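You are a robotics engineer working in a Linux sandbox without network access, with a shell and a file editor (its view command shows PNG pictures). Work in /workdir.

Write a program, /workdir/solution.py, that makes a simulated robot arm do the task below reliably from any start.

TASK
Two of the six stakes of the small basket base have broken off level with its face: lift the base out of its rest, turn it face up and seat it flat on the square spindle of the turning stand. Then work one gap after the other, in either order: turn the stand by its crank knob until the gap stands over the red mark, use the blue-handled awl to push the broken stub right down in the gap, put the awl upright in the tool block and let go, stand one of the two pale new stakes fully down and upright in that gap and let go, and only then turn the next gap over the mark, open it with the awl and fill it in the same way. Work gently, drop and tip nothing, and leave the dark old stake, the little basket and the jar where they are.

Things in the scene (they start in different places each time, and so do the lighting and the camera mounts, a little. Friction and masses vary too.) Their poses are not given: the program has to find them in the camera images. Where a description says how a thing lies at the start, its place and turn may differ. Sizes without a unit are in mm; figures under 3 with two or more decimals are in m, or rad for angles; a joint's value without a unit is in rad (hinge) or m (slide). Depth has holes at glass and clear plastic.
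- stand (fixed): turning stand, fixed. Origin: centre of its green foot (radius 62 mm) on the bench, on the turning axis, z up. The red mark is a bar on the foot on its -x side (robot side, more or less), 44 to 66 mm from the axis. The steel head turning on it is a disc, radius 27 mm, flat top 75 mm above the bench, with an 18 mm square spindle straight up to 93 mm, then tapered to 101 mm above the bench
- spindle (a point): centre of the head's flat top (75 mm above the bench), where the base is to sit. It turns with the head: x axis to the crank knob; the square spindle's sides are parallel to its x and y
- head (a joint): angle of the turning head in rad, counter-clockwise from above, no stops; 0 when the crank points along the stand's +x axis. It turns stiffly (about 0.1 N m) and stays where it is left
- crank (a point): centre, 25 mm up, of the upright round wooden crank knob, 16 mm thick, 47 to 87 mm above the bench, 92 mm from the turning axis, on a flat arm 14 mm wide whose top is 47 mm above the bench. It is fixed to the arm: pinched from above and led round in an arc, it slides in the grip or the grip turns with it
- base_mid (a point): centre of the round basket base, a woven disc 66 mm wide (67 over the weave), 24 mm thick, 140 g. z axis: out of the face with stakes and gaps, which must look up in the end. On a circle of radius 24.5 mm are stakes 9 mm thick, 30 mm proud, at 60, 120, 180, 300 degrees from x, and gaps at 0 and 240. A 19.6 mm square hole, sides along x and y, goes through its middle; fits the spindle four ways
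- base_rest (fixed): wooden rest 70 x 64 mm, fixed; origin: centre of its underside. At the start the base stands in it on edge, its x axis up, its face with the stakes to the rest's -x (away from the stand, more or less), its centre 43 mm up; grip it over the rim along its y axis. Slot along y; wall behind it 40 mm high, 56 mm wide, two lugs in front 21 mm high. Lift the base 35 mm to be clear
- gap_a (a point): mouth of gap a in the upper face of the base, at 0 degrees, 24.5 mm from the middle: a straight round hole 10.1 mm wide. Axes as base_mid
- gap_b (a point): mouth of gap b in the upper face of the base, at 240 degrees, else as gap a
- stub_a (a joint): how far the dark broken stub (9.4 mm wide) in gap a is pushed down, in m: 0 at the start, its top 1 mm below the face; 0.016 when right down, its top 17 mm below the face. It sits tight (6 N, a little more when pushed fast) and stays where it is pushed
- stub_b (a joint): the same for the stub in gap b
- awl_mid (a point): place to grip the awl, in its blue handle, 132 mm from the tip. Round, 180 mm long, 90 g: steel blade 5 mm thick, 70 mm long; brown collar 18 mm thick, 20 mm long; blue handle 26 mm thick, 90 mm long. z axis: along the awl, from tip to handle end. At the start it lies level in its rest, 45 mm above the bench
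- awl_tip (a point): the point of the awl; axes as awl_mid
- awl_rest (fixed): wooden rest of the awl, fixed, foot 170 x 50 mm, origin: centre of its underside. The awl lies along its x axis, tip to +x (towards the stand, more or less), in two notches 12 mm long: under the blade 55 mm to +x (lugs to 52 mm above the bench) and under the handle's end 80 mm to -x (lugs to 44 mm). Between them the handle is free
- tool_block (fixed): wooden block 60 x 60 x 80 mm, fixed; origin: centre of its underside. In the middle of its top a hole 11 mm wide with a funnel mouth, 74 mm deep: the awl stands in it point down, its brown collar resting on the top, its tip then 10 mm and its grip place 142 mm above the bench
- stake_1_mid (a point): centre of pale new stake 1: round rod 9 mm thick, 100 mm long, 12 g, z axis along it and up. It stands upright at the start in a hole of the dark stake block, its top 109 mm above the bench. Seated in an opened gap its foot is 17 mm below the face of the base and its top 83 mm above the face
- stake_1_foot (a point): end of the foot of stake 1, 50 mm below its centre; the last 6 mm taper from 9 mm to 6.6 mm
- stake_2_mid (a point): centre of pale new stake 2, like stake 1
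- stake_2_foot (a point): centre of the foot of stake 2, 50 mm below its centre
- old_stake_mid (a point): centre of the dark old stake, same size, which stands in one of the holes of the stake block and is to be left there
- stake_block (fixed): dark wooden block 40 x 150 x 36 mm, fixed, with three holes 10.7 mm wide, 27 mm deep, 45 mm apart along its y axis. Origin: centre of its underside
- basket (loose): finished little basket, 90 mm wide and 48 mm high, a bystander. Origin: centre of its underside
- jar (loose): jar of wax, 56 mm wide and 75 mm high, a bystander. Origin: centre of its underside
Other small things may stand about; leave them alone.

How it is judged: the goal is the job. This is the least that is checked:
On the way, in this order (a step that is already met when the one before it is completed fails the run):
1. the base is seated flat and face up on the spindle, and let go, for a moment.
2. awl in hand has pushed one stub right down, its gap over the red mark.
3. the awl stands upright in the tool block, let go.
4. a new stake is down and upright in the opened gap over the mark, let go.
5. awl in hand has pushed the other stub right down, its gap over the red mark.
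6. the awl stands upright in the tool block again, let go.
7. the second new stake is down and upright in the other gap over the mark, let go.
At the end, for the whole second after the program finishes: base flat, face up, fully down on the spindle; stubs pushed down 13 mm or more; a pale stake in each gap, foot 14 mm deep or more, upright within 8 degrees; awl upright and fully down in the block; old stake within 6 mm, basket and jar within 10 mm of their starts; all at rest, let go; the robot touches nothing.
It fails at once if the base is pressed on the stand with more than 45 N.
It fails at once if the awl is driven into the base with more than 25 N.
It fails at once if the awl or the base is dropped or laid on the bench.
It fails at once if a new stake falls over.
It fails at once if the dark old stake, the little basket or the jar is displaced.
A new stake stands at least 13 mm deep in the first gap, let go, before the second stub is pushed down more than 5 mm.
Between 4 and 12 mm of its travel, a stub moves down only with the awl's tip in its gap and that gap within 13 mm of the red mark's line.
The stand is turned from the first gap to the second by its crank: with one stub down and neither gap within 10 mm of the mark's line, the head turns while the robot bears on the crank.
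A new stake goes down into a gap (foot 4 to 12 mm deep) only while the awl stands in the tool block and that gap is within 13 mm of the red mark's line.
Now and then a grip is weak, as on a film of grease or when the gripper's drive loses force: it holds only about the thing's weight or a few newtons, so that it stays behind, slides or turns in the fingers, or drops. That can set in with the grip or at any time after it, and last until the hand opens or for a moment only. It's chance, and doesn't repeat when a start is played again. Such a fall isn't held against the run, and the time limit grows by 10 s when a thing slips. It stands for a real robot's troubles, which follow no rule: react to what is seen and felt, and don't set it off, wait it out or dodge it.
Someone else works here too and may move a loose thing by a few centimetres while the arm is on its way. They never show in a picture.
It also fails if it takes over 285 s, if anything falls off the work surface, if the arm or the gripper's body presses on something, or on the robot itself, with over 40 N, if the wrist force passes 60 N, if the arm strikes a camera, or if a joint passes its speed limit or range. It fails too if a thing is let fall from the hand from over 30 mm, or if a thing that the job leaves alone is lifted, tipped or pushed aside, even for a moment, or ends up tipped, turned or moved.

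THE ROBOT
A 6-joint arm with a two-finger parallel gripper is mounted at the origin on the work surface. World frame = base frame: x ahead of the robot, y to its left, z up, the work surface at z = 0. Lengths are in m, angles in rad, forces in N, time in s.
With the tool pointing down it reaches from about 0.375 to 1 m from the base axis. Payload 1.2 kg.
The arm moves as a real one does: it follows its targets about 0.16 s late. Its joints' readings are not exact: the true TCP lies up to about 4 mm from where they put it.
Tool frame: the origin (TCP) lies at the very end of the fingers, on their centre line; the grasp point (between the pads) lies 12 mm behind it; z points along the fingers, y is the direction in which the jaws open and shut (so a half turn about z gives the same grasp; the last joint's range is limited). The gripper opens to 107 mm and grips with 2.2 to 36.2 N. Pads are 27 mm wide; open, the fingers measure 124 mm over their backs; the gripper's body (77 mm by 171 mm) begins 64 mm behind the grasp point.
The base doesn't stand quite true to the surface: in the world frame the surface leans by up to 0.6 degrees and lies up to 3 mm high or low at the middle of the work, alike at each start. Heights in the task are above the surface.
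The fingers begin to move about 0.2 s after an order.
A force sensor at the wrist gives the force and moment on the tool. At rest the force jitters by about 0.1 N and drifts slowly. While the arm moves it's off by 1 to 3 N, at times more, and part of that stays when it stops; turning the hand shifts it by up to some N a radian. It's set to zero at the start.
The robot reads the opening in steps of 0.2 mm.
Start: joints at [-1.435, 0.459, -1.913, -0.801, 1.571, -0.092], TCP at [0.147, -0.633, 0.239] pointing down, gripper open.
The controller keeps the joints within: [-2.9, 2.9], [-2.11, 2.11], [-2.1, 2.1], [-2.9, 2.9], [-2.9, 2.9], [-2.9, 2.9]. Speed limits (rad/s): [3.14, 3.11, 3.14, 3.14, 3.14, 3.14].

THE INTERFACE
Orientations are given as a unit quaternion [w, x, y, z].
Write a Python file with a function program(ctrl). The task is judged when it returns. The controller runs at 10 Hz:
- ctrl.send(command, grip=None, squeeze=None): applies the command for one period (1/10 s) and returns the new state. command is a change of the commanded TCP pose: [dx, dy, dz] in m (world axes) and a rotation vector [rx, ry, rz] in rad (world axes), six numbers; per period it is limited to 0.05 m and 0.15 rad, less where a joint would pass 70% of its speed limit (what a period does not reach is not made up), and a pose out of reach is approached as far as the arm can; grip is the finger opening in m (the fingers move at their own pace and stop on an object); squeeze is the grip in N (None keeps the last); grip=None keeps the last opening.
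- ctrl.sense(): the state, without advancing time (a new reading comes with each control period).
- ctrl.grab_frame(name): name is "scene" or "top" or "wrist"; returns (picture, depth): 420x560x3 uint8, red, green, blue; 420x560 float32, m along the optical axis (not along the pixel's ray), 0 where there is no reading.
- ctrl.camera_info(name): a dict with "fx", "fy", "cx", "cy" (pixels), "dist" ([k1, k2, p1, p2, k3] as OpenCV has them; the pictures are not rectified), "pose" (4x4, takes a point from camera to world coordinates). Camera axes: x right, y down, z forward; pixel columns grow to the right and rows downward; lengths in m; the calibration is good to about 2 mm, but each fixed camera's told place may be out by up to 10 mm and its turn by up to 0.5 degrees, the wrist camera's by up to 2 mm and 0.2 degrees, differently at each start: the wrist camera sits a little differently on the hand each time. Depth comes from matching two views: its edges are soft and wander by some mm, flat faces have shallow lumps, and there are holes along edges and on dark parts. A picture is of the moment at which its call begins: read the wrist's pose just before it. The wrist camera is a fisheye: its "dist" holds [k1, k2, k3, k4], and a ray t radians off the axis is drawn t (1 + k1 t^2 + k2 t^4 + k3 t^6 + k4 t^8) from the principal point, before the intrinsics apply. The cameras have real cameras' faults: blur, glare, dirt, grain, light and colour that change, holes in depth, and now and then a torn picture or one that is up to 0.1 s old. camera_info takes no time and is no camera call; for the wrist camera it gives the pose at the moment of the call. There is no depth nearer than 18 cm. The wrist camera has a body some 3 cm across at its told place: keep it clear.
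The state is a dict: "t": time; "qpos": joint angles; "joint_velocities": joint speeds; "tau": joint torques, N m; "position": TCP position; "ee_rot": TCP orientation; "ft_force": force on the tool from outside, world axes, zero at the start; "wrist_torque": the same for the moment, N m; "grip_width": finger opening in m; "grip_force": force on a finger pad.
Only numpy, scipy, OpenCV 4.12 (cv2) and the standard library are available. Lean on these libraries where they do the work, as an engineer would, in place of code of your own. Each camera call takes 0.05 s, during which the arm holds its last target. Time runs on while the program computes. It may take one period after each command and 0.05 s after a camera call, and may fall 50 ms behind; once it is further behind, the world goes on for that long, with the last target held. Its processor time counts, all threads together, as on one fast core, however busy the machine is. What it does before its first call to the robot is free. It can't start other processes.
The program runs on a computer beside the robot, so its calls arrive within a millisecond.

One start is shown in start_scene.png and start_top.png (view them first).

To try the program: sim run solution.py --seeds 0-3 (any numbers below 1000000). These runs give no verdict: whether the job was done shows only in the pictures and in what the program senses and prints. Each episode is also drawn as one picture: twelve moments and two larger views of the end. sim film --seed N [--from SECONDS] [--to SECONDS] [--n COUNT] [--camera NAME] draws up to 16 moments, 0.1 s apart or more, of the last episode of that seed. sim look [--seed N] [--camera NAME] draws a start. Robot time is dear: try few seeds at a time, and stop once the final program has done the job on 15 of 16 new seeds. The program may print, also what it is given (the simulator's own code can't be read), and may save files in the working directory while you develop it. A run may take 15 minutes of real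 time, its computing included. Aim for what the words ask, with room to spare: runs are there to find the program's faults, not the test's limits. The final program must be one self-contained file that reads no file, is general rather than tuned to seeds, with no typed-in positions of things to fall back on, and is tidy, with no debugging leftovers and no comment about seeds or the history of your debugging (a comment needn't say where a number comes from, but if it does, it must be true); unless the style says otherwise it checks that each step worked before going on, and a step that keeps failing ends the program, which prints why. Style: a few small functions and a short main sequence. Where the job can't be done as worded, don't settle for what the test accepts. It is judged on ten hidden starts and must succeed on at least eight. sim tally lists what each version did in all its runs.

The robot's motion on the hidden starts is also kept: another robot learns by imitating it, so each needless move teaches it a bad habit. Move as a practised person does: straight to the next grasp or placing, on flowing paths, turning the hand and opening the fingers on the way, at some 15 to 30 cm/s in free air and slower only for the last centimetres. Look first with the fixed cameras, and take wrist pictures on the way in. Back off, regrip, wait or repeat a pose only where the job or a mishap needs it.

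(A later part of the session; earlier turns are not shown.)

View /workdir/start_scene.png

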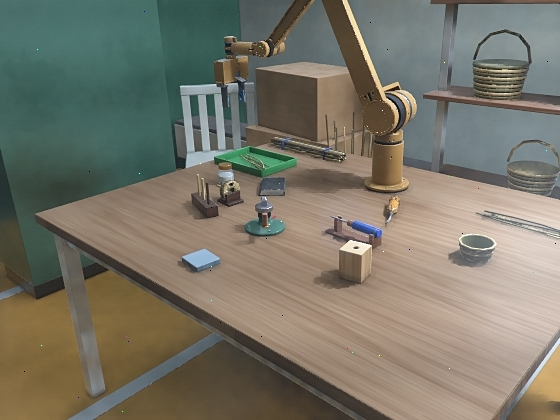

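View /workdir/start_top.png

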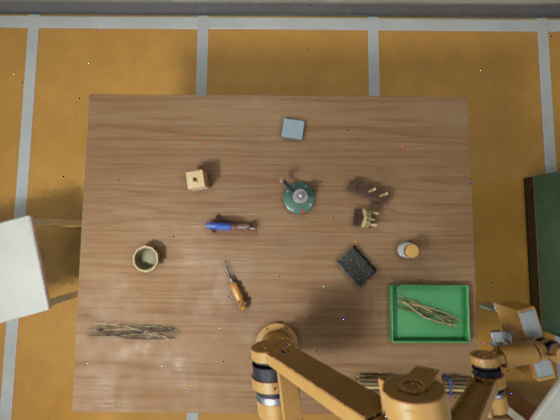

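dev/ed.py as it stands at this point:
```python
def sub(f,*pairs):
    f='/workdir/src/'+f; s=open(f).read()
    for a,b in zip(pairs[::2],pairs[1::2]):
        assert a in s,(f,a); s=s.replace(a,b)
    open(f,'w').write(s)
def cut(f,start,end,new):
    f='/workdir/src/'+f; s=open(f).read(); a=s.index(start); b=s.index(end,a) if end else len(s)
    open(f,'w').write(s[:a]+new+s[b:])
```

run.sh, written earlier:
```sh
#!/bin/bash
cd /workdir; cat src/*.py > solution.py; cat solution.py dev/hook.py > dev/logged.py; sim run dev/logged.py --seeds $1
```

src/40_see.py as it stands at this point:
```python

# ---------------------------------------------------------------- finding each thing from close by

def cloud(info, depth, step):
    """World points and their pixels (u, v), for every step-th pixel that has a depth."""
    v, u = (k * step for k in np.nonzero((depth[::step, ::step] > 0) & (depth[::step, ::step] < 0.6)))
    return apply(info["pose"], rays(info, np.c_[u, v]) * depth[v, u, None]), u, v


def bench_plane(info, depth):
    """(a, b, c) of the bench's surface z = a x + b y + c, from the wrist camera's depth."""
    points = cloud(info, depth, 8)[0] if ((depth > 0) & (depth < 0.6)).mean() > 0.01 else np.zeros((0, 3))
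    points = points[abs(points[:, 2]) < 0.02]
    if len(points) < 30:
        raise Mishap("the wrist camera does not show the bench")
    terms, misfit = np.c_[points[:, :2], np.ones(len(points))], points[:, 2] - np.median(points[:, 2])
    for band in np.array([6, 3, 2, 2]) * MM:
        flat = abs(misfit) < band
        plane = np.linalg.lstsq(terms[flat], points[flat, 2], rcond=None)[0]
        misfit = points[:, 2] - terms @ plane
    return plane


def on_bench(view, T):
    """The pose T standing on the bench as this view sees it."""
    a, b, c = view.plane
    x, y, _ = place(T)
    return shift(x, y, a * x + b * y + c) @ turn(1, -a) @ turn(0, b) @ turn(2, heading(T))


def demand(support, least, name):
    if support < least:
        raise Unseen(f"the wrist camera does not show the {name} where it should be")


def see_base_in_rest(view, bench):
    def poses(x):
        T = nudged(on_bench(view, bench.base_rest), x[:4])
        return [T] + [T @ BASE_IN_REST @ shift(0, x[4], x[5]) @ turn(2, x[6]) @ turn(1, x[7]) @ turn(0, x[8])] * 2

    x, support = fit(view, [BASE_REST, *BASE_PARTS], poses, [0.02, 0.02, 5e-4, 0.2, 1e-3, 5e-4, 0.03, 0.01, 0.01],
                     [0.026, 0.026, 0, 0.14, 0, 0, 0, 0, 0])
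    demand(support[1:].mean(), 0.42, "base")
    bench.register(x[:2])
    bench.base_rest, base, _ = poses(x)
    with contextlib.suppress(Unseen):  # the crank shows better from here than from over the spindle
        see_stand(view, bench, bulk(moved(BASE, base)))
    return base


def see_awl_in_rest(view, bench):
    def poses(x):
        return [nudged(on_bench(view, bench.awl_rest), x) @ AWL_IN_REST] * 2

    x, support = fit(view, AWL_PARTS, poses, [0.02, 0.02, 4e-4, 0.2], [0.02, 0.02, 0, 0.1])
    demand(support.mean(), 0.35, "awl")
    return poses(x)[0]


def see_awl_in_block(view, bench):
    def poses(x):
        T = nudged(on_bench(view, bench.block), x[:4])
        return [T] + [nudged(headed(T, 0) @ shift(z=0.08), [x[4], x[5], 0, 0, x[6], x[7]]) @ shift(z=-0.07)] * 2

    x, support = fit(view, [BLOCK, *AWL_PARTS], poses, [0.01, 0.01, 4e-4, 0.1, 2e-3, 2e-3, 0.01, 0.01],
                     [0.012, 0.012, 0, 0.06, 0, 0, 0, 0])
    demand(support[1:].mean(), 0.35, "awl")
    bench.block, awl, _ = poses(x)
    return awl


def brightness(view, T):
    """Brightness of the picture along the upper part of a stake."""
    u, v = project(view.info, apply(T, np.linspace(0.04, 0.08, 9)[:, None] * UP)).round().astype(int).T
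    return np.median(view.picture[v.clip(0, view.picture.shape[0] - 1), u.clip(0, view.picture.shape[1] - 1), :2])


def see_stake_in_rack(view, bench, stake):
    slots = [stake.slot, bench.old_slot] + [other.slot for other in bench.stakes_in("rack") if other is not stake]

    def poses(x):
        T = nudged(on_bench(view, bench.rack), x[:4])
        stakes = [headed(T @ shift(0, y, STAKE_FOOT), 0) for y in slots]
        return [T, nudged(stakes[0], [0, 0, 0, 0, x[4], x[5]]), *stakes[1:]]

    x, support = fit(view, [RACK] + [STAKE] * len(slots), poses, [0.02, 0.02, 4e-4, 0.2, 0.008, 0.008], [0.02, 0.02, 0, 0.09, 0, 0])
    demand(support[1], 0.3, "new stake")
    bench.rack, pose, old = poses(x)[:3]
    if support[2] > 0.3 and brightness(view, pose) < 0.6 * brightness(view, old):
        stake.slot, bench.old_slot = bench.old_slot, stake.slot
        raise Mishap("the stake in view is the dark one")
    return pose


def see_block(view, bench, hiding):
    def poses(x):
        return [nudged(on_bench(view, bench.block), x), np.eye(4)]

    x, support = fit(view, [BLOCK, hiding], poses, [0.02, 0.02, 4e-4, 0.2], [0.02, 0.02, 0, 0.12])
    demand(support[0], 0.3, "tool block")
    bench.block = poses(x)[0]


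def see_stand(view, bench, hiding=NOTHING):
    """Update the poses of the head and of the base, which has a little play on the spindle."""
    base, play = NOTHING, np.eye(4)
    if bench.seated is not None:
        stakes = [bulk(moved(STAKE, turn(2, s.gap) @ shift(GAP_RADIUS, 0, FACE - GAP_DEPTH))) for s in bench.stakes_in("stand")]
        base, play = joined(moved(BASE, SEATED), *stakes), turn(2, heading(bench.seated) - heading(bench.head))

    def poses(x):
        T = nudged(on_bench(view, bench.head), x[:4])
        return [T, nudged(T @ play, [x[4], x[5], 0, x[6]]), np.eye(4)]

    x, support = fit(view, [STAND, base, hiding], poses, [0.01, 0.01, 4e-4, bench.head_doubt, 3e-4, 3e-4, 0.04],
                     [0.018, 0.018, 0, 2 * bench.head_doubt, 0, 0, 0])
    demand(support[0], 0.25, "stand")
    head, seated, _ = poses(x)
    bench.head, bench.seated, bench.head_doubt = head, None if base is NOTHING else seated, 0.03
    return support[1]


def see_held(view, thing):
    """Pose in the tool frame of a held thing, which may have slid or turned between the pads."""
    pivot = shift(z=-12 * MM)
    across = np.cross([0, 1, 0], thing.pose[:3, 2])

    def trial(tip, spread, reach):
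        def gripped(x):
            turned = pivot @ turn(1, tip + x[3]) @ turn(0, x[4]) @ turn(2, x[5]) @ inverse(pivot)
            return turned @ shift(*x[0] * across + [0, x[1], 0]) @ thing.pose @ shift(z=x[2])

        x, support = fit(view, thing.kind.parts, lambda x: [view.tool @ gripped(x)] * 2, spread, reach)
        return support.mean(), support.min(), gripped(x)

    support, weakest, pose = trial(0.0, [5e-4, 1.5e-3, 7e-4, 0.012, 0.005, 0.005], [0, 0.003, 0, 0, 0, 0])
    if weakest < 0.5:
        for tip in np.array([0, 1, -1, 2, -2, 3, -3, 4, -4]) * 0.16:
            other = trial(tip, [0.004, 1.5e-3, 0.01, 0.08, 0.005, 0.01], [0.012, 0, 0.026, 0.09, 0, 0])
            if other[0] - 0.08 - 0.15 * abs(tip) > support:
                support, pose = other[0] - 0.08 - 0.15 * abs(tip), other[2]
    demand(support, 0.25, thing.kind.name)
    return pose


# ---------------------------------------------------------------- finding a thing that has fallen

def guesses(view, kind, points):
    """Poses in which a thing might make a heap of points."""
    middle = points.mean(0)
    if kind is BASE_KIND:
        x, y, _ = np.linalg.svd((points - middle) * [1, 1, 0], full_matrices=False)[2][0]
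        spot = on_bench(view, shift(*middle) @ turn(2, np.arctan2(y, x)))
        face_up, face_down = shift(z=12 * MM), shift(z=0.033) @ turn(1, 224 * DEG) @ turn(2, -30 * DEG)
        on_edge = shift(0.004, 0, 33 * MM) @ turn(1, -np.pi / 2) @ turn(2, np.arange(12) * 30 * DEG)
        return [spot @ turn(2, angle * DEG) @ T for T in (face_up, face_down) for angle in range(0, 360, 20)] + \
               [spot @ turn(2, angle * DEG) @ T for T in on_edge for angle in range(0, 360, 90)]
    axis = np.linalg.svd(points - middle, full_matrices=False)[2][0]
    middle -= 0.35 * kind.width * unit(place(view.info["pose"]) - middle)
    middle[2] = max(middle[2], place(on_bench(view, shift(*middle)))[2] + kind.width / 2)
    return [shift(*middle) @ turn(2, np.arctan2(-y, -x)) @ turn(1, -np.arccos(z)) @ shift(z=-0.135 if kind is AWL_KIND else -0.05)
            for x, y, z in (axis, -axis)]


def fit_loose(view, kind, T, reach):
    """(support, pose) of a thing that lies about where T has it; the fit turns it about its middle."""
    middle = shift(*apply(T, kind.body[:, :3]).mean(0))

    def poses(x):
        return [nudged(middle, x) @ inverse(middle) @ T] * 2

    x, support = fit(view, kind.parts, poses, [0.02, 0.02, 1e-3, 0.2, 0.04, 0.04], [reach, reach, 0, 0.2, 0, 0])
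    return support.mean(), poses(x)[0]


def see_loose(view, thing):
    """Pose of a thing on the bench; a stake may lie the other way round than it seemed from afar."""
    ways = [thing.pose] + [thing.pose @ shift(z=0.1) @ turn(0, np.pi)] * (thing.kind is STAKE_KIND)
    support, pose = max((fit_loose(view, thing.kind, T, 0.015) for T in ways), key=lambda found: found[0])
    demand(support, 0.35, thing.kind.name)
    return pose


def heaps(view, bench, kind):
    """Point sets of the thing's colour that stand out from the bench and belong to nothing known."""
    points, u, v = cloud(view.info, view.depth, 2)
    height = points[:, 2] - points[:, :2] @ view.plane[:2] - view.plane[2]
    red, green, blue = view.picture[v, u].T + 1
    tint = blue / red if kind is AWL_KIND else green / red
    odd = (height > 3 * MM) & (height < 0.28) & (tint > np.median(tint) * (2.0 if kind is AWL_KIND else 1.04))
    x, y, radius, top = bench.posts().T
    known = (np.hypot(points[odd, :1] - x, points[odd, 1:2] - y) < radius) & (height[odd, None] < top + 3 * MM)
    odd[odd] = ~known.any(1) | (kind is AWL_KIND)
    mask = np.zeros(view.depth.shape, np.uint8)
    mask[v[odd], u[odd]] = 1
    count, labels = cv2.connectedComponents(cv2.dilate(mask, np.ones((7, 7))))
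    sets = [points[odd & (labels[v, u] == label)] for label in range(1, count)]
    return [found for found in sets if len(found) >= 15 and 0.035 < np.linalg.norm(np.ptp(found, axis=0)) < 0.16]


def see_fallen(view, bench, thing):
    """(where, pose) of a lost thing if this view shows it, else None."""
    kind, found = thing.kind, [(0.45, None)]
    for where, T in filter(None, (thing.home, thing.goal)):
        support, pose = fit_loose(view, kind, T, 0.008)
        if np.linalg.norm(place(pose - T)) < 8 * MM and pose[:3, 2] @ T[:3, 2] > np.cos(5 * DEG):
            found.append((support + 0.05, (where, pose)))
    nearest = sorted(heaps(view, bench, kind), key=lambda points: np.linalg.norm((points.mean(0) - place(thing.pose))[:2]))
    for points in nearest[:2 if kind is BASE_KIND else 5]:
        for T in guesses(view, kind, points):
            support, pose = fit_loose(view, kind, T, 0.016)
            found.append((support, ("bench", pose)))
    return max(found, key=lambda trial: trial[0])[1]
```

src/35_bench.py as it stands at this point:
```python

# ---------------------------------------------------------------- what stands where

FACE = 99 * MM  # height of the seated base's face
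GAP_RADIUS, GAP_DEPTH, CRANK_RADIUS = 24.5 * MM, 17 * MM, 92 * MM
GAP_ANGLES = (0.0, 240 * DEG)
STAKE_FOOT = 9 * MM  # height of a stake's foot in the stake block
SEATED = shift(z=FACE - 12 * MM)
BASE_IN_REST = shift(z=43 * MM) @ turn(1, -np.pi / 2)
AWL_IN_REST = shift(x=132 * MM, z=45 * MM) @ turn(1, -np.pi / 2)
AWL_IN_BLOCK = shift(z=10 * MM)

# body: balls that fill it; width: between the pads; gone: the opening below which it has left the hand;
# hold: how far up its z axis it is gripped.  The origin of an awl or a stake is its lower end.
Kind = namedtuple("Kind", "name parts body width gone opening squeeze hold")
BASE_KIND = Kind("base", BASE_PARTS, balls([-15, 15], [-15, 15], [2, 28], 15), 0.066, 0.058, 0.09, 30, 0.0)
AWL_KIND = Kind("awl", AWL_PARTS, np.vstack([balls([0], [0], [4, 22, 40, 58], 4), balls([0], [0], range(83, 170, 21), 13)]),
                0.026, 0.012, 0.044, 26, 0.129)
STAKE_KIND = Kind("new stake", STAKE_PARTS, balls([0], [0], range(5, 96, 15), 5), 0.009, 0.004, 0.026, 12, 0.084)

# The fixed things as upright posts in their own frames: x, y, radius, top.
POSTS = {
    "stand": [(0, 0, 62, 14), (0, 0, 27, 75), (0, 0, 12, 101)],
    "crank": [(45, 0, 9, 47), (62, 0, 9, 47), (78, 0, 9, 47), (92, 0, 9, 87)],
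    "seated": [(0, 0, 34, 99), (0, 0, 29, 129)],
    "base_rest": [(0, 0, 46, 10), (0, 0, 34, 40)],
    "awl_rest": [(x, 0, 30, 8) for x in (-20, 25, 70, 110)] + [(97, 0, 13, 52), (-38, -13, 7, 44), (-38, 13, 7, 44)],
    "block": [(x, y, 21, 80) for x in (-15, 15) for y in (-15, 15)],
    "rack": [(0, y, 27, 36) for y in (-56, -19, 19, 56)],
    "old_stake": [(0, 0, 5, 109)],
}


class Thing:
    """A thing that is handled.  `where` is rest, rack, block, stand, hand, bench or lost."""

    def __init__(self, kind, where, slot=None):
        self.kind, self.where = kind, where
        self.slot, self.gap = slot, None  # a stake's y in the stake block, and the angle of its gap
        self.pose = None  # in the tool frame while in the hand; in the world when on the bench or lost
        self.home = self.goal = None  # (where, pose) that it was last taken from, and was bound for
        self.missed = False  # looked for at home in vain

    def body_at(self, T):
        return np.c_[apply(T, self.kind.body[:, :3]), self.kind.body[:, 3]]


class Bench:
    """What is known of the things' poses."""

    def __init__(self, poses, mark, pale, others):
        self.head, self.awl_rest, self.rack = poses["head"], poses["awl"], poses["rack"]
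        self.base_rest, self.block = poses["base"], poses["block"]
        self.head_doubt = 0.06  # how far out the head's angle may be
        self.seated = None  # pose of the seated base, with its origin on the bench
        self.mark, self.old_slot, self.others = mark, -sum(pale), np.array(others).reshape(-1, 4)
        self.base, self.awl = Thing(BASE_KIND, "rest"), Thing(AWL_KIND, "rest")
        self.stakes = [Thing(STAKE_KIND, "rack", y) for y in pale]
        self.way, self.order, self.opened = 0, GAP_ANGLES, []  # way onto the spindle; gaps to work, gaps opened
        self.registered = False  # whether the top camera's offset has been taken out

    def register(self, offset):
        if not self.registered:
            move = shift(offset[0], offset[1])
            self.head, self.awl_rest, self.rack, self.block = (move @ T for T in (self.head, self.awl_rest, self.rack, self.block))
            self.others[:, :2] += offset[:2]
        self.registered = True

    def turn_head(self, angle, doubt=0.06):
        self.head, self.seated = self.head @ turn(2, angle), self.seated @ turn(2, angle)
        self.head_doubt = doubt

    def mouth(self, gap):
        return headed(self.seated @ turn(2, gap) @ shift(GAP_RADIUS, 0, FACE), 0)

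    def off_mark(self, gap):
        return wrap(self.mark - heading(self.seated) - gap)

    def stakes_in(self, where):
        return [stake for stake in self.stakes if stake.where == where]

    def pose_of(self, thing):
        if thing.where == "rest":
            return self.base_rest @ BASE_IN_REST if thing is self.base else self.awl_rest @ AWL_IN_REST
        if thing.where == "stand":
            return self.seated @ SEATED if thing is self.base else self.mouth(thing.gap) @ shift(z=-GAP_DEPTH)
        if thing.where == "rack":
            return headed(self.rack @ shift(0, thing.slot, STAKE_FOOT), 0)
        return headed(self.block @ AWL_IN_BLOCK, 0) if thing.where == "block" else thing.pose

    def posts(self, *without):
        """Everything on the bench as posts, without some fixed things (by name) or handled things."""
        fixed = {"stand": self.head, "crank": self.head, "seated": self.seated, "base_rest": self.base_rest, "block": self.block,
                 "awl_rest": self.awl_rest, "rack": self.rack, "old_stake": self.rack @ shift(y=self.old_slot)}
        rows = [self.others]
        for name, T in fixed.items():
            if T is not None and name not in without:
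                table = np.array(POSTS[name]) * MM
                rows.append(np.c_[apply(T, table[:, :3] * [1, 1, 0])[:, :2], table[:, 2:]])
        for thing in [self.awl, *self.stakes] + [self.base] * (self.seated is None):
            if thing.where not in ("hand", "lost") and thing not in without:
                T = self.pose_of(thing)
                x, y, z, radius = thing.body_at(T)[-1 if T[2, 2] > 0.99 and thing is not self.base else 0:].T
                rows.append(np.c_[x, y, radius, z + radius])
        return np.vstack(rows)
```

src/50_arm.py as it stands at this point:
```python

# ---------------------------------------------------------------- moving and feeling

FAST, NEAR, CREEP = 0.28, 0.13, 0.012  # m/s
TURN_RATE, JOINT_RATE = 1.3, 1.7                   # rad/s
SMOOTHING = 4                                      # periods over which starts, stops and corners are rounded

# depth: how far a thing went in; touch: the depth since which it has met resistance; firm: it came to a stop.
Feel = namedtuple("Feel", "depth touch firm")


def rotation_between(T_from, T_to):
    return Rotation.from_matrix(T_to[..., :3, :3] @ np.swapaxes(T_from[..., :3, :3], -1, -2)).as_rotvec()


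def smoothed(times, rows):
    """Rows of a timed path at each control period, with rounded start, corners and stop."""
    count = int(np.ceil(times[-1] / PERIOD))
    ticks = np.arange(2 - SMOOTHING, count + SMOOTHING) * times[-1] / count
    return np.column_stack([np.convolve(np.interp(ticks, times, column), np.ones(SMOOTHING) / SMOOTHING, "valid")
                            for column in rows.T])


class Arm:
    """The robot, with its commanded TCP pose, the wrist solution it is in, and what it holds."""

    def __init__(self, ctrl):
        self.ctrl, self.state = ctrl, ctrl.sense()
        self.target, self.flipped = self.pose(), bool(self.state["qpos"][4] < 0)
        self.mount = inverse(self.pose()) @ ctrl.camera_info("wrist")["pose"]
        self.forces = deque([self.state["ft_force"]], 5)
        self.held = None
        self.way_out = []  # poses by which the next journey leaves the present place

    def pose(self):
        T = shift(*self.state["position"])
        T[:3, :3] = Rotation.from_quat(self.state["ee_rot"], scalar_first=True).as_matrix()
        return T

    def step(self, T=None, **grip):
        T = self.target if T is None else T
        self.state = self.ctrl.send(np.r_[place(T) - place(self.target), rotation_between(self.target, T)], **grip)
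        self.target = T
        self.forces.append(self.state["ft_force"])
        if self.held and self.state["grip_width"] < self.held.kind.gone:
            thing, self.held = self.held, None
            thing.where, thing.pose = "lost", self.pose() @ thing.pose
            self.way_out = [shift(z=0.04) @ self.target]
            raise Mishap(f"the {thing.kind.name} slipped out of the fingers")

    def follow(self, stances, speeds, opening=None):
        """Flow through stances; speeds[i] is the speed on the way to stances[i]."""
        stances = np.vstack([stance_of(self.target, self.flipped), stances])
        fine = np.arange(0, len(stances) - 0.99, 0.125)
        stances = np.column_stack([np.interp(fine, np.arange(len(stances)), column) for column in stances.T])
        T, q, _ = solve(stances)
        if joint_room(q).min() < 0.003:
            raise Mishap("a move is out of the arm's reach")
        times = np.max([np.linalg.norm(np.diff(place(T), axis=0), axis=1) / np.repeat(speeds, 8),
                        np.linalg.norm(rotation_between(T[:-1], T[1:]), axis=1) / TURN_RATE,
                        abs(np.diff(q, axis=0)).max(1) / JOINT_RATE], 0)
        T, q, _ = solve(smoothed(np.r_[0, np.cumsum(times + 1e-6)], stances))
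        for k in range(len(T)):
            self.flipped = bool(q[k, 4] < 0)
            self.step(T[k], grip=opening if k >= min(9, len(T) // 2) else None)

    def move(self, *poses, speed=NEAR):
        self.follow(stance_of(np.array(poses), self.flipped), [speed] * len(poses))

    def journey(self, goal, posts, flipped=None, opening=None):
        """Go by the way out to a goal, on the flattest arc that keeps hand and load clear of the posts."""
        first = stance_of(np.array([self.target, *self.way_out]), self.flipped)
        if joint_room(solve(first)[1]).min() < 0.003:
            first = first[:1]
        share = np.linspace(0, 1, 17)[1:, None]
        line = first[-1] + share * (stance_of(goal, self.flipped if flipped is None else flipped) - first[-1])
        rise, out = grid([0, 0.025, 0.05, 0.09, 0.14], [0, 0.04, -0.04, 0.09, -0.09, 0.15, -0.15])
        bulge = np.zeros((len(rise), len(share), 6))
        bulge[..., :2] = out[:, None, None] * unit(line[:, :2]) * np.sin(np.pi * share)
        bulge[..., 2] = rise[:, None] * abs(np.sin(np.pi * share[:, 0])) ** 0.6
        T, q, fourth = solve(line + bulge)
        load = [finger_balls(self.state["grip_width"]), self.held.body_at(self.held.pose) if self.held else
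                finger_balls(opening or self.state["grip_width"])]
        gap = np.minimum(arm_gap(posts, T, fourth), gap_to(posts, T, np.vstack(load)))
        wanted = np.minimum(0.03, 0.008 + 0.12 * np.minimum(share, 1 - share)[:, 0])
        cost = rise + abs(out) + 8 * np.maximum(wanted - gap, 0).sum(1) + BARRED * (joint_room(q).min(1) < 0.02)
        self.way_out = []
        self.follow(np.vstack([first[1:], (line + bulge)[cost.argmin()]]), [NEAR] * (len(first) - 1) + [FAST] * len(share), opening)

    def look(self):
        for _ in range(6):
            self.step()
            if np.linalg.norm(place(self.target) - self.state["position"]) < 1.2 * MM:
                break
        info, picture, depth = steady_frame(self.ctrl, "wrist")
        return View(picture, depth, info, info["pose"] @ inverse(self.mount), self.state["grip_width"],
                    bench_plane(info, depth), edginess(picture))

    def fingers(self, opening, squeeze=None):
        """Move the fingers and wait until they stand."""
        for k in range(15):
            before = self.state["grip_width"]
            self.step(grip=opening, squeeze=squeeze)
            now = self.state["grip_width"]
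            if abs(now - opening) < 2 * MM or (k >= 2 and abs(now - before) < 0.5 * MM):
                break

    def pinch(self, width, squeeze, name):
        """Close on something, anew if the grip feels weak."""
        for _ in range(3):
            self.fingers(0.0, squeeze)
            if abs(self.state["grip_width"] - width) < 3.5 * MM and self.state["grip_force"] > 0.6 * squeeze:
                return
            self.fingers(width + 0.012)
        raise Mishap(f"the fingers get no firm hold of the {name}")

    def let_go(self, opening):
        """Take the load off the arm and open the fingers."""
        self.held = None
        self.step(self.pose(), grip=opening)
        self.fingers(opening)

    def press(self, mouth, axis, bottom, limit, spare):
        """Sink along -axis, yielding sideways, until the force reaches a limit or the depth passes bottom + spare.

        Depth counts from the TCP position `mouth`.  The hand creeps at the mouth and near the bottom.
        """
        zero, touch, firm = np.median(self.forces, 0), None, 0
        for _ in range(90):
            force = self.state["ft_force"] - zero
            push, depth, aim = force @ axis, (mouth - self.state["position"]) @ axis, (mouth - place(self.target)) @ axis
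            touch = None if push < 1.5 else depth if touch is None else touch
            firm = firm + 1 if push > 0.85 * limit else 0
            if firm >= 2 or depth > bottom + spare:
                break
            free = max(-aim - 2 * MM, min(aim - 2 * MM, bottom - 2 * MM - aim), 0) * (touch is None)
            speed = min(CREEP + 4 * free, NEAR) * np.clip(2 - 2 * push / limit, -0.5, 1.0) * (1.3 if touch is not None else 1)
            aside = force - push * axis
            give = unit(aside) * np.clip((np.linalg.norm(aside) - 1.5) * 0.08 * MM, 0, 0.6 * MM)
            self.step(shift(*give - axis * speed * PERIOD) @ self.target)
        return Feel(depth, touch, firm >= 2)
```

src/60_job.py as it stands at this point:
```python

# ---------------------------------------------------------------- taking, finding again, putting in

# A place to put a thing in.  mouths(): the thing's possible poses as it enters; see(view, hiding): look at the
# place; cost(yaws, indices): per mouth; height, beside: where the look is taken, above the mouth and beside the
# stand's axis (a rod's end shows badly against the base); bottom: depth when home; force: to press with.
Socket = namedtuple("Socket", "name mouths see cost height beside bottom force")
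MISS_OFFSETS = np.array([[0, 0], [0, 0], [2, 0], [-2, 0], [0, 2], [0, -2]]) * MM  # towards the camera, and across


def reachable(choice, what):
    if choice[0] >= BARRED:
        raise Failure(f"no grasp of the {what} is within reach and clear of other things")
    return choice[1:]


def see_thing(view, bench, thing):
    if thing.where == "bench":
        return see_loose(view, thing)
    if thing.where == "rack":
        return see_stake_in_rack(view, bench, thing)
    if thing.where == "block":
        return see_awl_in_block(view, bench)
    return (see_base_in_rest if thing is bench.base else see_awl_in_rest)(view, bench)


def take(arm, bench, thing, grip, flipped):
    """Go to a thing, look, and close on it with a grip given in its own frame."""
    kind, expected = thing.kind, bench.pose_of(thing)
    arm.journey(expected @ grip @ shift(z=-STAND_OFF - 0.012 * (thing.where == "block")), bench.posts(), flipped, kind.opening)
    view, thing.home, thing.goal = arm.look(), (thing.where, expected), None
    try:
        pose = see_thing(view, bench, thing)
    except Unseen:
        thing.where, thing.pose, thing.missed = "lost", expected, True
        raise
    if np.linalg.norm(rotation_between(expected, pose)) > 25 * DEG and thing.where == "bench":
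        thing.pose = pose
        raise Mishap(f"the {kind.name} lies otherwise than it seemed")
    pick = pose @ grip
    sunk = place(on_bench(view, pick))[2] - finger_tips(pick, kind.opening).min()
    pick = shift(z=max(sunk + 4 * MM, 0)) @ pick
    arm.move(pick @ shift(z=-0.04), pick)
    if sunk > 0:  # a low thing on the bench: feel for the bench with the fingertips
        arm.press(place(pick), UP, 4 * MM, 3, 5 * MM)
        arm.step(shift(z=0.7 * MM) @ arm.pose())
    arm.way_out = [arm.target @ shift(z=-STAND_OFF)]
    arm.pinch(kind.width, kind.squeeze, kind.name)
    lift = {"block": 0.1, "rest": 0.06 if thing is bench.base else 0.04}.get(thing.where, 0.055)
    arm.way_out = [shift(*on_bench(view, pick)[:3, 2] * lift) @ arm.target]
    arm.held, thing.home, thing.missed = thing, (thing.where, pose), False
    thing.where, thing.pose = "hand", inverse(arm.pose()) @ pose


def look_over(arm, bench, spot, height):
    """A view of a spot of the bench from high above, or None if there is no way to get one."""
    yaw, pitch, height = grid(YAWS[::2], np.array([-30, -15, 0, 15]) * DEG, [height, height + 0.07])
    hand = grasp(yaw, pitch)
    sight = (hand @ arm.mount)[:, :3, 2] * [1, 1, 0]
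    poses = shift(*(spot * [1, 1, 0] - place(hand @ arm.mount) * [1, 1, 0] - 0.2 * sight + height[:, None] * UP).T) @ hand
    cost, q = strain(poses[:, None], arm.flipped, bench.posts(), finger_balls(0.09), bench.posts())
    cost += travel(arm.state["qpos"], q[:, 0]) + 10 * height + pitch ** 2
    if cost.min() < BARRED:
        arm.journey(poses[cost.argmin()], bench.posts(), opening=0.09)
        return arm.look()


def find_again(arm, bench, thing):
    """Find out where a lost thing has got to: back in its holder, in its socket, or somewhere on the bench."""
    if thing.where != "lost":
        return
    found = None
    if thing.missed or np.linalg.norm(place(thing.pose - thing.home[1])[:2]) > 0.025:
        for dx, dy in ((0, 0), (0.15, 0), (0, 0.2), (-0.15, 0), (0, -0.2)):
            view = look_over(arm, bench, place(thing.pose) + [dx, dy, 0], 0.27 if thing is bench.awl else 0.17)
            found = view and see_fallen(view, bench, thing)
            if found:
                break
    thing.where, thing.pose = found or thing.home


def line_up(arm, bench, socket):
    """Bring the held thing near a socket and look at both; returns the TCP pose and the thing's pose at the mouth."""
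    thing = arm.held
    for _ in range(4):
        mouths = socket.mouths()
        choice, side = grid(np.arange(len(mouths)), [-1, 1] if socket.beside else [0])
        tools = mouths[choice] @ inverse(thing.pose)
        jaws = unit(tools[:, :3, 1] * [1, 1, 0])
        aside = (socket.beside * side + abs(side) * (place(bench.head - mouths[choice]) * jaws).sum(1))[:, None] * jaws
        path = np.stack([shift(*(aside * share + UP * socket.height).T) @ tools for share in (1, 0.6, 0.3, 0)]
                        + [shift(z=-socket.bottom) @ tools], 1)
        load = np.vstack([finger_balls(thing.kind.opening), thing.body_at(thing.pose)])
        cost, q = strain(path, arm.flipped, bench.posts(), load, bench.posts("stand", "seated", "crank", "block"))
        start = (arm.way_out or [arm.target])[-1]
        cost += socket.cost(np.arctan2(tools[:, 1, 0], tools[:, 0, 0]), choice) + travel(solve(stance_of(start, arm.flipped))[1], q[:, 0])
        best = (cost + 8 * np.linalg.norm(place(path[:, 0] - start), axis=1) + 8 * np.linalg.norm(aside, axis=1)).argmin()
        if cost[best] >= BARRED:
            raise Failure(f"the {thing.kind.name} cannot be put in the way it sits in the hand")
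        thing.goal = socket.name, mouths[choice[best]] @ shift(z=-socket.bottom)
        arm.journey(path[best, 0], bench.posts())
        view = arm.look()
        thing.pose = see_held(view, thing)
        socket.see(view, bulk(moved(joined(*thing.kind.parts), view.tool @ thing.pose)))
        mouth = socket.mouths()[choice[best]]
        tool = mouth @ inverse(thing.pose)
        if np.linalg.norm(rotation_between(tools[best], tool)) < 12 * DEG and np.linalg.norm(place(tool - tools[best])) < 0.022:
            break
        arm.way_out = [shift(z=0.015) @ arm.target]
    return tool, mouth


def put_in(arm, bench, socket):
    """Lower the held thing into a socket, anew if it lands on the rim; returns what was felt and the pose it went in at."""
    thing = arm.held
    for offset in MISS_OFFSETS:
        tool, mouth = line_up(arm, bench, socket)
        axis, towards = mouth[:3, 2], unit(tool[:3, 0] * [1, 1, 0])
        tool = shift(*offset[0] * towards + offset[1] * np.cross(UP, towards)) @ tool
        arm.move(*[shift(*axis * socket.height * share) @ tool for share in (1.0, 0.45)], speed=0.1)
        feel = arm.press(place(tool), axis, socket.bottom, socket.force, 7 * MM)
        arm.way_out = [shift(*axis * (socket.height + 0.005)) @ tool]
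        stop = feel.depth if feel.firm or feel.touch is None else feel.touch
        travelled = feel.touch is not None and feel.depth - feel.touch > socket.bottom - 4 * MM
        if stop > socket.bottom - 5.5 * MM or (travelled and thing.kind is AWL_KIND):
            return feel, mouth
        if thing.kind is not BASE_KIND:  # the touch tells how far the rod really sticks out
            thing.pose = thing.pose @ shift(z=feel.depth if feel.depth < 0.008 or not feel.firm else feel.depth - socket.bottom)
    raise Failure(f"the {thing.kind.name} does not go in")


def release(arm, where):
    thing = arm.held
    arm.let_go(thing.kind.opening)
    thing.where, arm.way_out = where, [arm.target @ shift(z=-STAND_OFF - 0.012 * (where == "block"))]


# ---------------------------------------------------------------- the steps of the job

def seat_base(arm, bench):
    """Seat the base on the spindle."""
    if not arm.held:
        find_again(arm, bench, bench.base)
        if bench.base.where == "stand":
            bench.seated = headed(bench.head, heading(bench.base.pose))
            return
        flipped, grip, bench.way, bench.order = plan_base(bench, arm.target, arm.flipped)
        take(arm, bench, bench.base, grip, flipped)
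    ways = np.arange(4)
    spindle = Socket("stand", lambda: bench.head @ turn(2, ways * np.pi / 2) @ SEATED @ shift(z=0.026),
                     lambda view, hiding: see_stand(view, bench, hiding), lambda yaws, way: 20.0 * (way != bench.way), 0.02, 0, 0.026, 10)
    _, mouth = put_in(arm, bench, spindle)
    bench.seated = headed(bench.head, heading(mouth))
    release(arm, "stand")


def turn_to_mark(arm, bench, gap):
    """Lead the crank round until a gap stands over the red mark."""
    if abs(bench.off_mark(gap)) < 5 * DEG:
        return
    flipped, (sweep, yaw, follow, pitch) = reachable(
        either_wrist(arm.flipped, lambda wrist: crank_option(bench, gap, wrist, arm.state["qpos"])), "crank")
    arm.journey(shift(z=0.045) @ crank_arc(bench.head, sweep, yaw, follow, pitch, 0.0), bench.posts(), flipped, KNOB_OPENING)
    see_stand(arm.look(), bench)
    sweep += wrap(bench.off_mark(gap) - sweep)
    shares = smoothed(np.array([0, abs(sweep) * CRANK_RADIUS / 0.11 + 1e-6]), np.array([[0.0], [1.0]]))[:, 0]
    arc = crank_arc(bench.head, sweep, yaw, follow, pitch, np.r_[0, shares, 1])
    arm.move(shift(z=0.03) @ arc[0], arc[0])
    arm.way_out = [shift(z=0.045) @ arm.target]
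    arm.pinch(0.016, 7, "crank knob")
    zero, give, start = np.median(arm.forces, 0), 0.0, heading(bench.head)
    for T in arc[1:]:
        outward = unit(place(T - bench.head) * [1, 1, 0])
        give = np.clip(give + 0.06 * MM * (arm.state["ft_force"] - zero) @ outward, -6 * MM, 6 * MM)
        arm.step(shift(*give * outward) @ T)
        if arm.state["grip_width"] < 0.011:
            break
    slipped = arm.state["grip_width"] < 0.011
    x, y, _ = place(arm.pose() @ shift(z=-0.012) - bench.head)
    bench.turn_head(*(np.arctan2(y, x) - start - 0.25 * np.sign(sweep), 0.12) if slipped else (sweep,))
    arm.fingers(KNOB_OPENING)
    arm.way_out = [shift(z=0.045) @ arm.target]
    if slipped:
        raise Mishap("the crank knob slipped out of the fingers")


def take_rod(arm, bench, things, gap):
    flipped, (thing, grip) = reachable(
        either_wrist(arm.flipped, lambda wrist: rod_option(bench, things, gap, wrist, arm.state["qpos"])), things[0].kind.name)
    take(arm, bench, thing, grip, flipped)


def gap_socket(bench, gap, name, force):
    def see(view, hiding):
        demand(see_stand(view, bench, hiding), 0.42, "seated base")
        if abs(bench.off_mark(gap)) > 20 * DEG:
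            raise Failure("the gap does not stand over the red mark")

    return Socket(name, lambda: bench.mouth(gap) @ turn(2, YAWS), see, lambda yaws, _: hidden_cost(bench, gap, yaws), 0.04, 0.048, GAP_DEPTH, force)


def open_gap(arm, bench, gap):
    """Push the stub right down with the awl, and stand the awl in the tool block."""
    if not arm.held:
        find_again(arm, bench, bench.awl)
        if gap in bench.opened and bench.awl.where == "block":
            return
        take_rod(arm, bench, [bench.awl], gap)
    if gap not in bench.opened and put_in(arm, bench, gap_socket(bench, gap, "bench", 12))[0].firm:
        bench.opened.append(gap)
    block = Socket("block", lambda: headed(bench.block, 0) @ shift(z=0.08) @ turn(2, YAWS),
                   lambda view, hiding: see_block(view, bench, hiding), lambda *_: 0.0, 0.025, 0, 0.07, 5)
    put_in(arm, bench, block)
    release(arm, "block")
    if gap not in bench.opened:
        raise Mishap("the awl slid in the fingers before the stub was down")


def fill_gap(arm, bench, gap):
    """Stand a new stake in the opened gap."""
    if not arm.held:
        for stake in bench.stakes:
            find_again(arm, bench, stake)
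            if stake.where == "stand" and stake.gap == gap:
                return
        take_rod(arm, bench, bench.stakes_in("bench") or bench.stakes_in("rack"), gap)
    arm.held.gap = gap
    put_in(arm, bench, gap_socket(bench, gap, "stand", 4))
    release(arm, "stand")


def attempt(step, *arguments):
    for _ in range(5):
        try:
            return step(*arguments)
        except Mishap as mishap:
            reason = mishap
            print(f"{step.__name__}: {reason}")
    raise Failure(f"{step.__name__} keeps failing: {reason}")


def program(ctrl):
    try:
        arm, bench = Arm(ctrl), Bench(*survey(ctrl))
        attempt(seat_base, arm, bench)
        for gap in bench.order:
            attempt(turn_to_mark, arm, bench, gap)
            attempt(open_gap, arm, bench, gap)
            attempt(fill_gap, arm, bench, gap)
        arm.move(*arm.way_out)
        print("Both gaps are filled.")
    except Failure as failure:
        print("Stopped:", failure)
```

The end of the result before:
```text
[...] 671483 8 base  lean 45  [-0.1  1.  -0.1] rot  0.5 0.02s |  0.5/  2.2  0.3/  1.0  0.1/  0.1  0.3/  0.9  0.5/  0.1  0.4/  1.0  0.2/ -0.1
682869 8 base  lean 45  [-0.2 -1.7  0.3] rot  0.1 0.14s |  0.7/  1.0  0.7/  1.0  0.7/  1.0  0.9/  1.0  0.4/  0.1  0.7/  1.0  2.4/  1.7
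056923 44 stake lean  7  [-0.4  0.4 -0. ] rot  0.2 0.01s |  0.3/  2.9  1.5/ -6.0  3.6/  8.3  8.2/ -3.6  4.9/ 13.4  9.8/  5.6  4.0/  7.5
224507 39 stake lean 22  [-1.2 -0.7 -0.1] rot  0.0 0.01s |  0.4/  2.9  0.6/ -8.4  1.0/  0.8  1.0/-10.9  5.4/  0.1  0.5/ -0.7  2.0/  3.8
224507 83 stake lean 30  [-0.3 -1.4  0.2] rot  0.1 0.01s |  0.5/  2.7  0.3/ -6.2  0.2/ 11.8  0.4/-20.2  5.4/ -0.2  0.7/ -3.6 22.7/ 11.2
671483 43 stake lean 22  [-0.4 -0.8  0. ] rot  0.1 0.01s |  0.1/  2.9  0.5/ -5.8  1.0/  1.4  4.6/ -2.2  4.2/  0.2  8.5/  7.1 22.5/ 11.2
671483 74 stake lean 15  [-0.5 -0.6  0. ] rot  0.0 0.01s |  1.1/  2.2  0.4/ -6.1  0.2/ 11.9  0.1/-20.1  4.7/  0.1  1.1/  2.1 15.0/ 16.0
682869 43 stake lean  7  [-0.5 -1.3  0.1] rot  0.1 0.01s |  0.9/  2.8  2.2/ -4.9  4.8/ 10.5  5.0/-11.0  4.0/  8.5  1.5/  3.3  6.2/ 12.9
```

```bash
cd /workdir/dev; export OMP_NUM_THREADS=1; python3 - <<'E'
from ed import *
cut('40_see.py','def see_held','\n\n# ---','''def see_held(view, thing):
    """Pose in the tool frame of a held thing, which may have slid or turned between the pads."""
    pivot = shift(z=-12 * MM)

    def gripped(start, x):
        turned = pivot @ turn(1, x[3]) @ turn(0, x[4]) @ turn(2, x[5]) @ inverse(pivot)
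        return turned @ shift(*x[0] * np.cross([0, 1, 0], start[:3, 2]) + [0, x[1], 0]) @ start @ shift(z=x[2])

    def trial(start, spread, reach):
        x, support = fit(view, thing.kind.parts, lambda x: [view.tool @ gripped(start, x)] * 2, spread, reach)
        return support, gripped(start, x)

    support, pose = trial(thing.pose, [5e-4, 1.5e-3, 7e-4, 0.012, 0.005, 0.005], [0, 0.003, 0, 0, 0, 0])
    merit = support.mean()
    if support.min() < 0.5:
        across = 0.008 if thing.kind is BASE_KIND else 0.002
        slides, reach = ([0], 7e-4) if thing.felt else ([-0.018, 0, 0.018], 0.01)
        for slide, tip in zip(*grid(slides, np.arange(-4, 5) * 0.16)):
            found, moved_to = trial(gripped(pose if merit < 0 else thing.pose, [0, 0, slide, tip, 0, 0]), [across / 2, 1.5e-3, reach / 2, 0.04, 0.005, 0.01],
                                    [1.5 * across, 0.002, reach, 0.09, 0, 0])
            worth = found.mean() - 0.08 - 0.2 * np.linalg.norm(rotation_between(thing.pose, moved_to))
            if worth > merit:
                merit, pose = worth, moved_to
    demand(merit, 0.25, thing.kind.name)
    return pose
'''.replace("pose if merit < 0 else thing.pose","thing.pose"))
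cut('50_arm.py','def rotation_between','def smoothed','')
sub('00_head.py','def grid(','''def rotation_between(T_from, T_to):
    return Rotation.from_matrix(T_to[..., :3, :3] @ np.swapaxes(T_from[..., :3, :3], -1, -2)).as_rotvec()


def grid(''')
sub('35_bench.py','''        self.missed = False  # looked for at home in vain
''','''        self.missed = False  # looked for at home in vain
        self.slipped = False  # seen to have moved in the hand
        self.felt = False  # a touch has shown how far it sticks out of the hand
''')
sub('50_arm.py','''        return Feel(depth, touch, firm >= 2)
''','''        return Feel(depth, touch, firm >= 2)

    def caught(self, axis):
        """Whether the held rod's end is inside a hole: raised a little, it then resists a push to the side."""
        start = self.pose()
        raised = shift(*axis * 6.5 * MM) @ start
        self.move(raised)
        self.step()
        zero, resisted = self.state["wrist_torque"], False
        for push in np.minimum(np.arange(1, 9), 6) * 0.7 * MM:
            self.step(raised @ shift(y=push))
            resisted = np.linalg.norm(self.state["wrist_torque"] - zero) > 0.15
            if resisted:
                break
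        self.move(raised, *[start] * int(resisted), speed=0.02)
        return resisted
''')
sub('60_job.py','''        thing.pose = see_held(view, thing)
''','''        before, thing.pose = thing.pose, see_held(view, thing)
        thing.slipped |= np.linalg.norm(place(thing.pose - before)) > 4 * MM
''','''    thing.where, thing.pose = "hand", inverse(arm.pose()) @ pose''','''    thing.where, thing.pose, thing.slipped, thing.felt = "hand", inverse(arm.pose()) @ pose, False, False''')
cut('60_job.py','def put_in','def release','''def lower(arm, socket, tool, mouth):
    """Go down into a socket from the look over it; returns what was felt."""
    axis = mouth[:3, 2]
    arm.move(*[shift(*axis * socket.height * share) @ tool for share in (1.0, 0.45)], speed=0.1)
    arm.way_out = [shift(*axis * (socket.height + 0.005)) @ tool]
    return arm.press(place(tool), axis, socket.bottom, socket.force, 7 * MM)


def put_in(arm, bench, socket, is_in):
    """Lower the held thing into a socket, anew while is_in(feel) says that it missed; returns its pose at the mouth."""
    thing = arm.held
    for towards, across in MISS_OFFSETS:
        tool, mouth = line_up(arm, bench, socket)
        ahead = unit(tool[:3, 0] * [1, 1, 0])
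        feel = lower(arm, socket, shift(*towards * ahead + across * np.cross(UP, ahead)) @ tool, mouth)
        if is_in(feel):
            return mouth
        if thing.kind is not BASE_KIND and feel.depth < 0.025:  # it stands on the rim, which shows how far it sticks out
            thing.pose, thing.felt = thing.pose @ shift(z=feel.depth), feel.touch is not None
    raise Failure(f"the {thing.kind.name} does not go in")


''')
sub('60_job.py','_, mouth = put_in(arm, bench, spindle)','mouth = put_in(arm, bench, spindle, lambda feel: feel.stop > 0.02)',
'''    if gap not in bench.opened and put_in(arm, bench, gap_socket(bench, gap, "bench", 12))[0].firm:
        bench.opened.append(gap)
''','''    if gap not in bench.opened and push_stub(arm, bench, gap):
        bench.opened.append(gap)
''','put_in(arm, bench, block)','put_in(arm, bench, block, lambda feel: feel.stop > 0.045)','the awl slid in the fingers before the stub was down','the awl slipped in the fingers, or missed, and the stub is not down',
'''def open_gap(''','''def push_stub(arm, bench, gap):
    """Push with the awl, unless it has slipped; returns whether the stub was felt to reach the bottom."""
    socket = gap_socket(bench, gap, "bench", 12)
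    tool, mouth = line_up(arm, bench, socket)
    if bench.awl.slipped or arm.state["grip_force"] < 0.3 * AWL_KIND.squeeze:
        return False
    feel = lower(arm, socket, tool, mouth)
    return feel.firm and feel.depth > GAP_DEPTH - 2.5 * MM


def open_gap(''','''    arm.held.gap = gap
    put_in(arm, bench, gap_socket(bench, gap, "stand", 4))
''','''    stake = arm.held
    stake.gap = gap

    def is_in(feel):
        as_expected = feel.firm and abs(feel.touch - GAP_DEPTH) < 3 * MM and not stake.slipped
        return as_expected or arm.caught(bench.seated[:3, 2])

    put_in(arm, bench, gap_socket(bench, gap, "stand", 4), is_in)
''')
sub('50_arm.py','''# depth: how far a thing went in; touch: the depth since which it has met resistance; firm: it came to a stop.
Feel = namedtuple("Feel", "depth touch firm")''','''# depth: how far the hand went; touch: the depth since which it has met resistance; firm: it came to a stop;
# stop: how far the thing went, which is less than the depth if it slid in the fingers.
Feel = namedtuple("Feel", "depth touch firm stop")''','Feel(depth, touch, firm >= 2)','Feel(depth, touch, firm >= 2, depth if firm >= 2 or touch is None else touch)')
E
cd ..; mv data/L*.pkl data/old/; dev/run.sh 5-8
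```

```text
seed 5: ran (101.81 s, 2.36 s of it while the program computed)
  peaks (forces smoothed over 0.04 s; joint_speed as a share of its limit): {'wrist_N': 16.97, 'joint_speed': 0.47}
  printed:
    65.0 open_gap: the awl slipped in the fingers, or missed, and the stub is not down
    75.0 open_gap: the awl slipped in the fingers, or missed, and the stub is not down
    100.5 Both gaps are filled.
    [base_in_rest x2] [held x28] base:25.8/25.8(10,17N) awl:17.8/0.6(1,15N) awl:68.5/68.4(2,8N) stake:17.0/17.0(2,7N) awl:13.1/-4.4(4,15N) awl:64.6/64.5(3,12N) [held x28] awl:65.0/65.0(4,11N) [held x28] awl:18.8/17.7(4,13N) [held x28] awl:70.3/70.3(3,10N) stake:16.8/16.8(2,7N)
    LOG 682869 weak 1 54.6:7.3N/25.9
seed 6: ran (73.75 s, 0.5 s of it while the program computed)
  peaks (forces smoothed over 0.04 s; joint_speed as a share of its limit): {'wrist_N': 13.2, 'joint_speed': 0.5}
  printed:
    72.5 Both gaps are filled.
    [base_in_rest x2] base:25.7/25.6(3,14N) awl:17.2/0.4(3,12N) awl:68.8/68.8(2,10N) stake:17.5/17.3(1,9N) awl:18.2/1.0(2,13N) awl:69.9/69.8(2,9N) stake:16.9/16.8(1,7N)
    LOG 224507 weak 0
seed 7: ran (82.73 s, 0.82 s of it while the program computed)
  peaks (forces smoothed over 0.04 s; joint_speed as a share of its limit): {'wrist_N': 16.41, 'joint_speed': 0.41}
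  printed:
    22.9 open_gap: the awl slipped out of the fingers
    81.4 Both gaps are filled.
    [base_in_rest x2] base:25.8/25.8(8,22N) awl:17.6/-0.0(2,15N) awl:69.0/69.0(3,11N) [held x28] stake:17.3/17.3(1,8N) awl:18.6/1.1(1,17N) awl:69.8/69.8(1,9N) stake:17.4/17.3(1,12N)
    LOG 056923 weak 11 22.4:2.5N/25.9 22.5:2.1N/25.9 22.6:2.0N/25.9 22.7:2.0N/25.6 22.8:1.0N/13.1 22.9:0.0N/1.6 23.0:0.0N/0.5 23.1:0.0N/0.5
seed 8: ran (109.05 s, 1.65 s of it while the program computed)
  peaks (forces smoothed over 0.04 s; joint_speed as a share of its limit): {'wrist_N': 19.45, 'joint_speed': 0.45}
  printed:
    107.8 Both gaps are filled.
    [base_in_rest x2] [held x28] base:27.5/27.3(9,20N) [held x28] awl:17.9/0.6(2,16N) awl:69.1/69.1(1,9N) stake:13.7/13.7(1,11N) [held x10] stake:-12.6/-15.8(2,19N) [held x10] stake:1.6/0.9(1,9N) stake:-0.3/-0.5(1,7N) stake:-0.2/-0.4(1,8N) stake:16.6/16.5(1,8N) awl:18.5/1.0(1,15N) awl:69.8/69.8(1,7N) stake:17.7/17.6(1,10N)
    LOG 877125 weak 1 43.7:0.9N/8.0
seed 5 drawn, picture: /workdir/pics/film_60_5.png
seed 6 drawn, picture: /workdir/pics/film_60_6.png
seed 7 drawn, picture: /workdir/pics/film_60_7.png
seed 8 drawn, picture: /workdir/pics/film_60_8.png
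4 run
```

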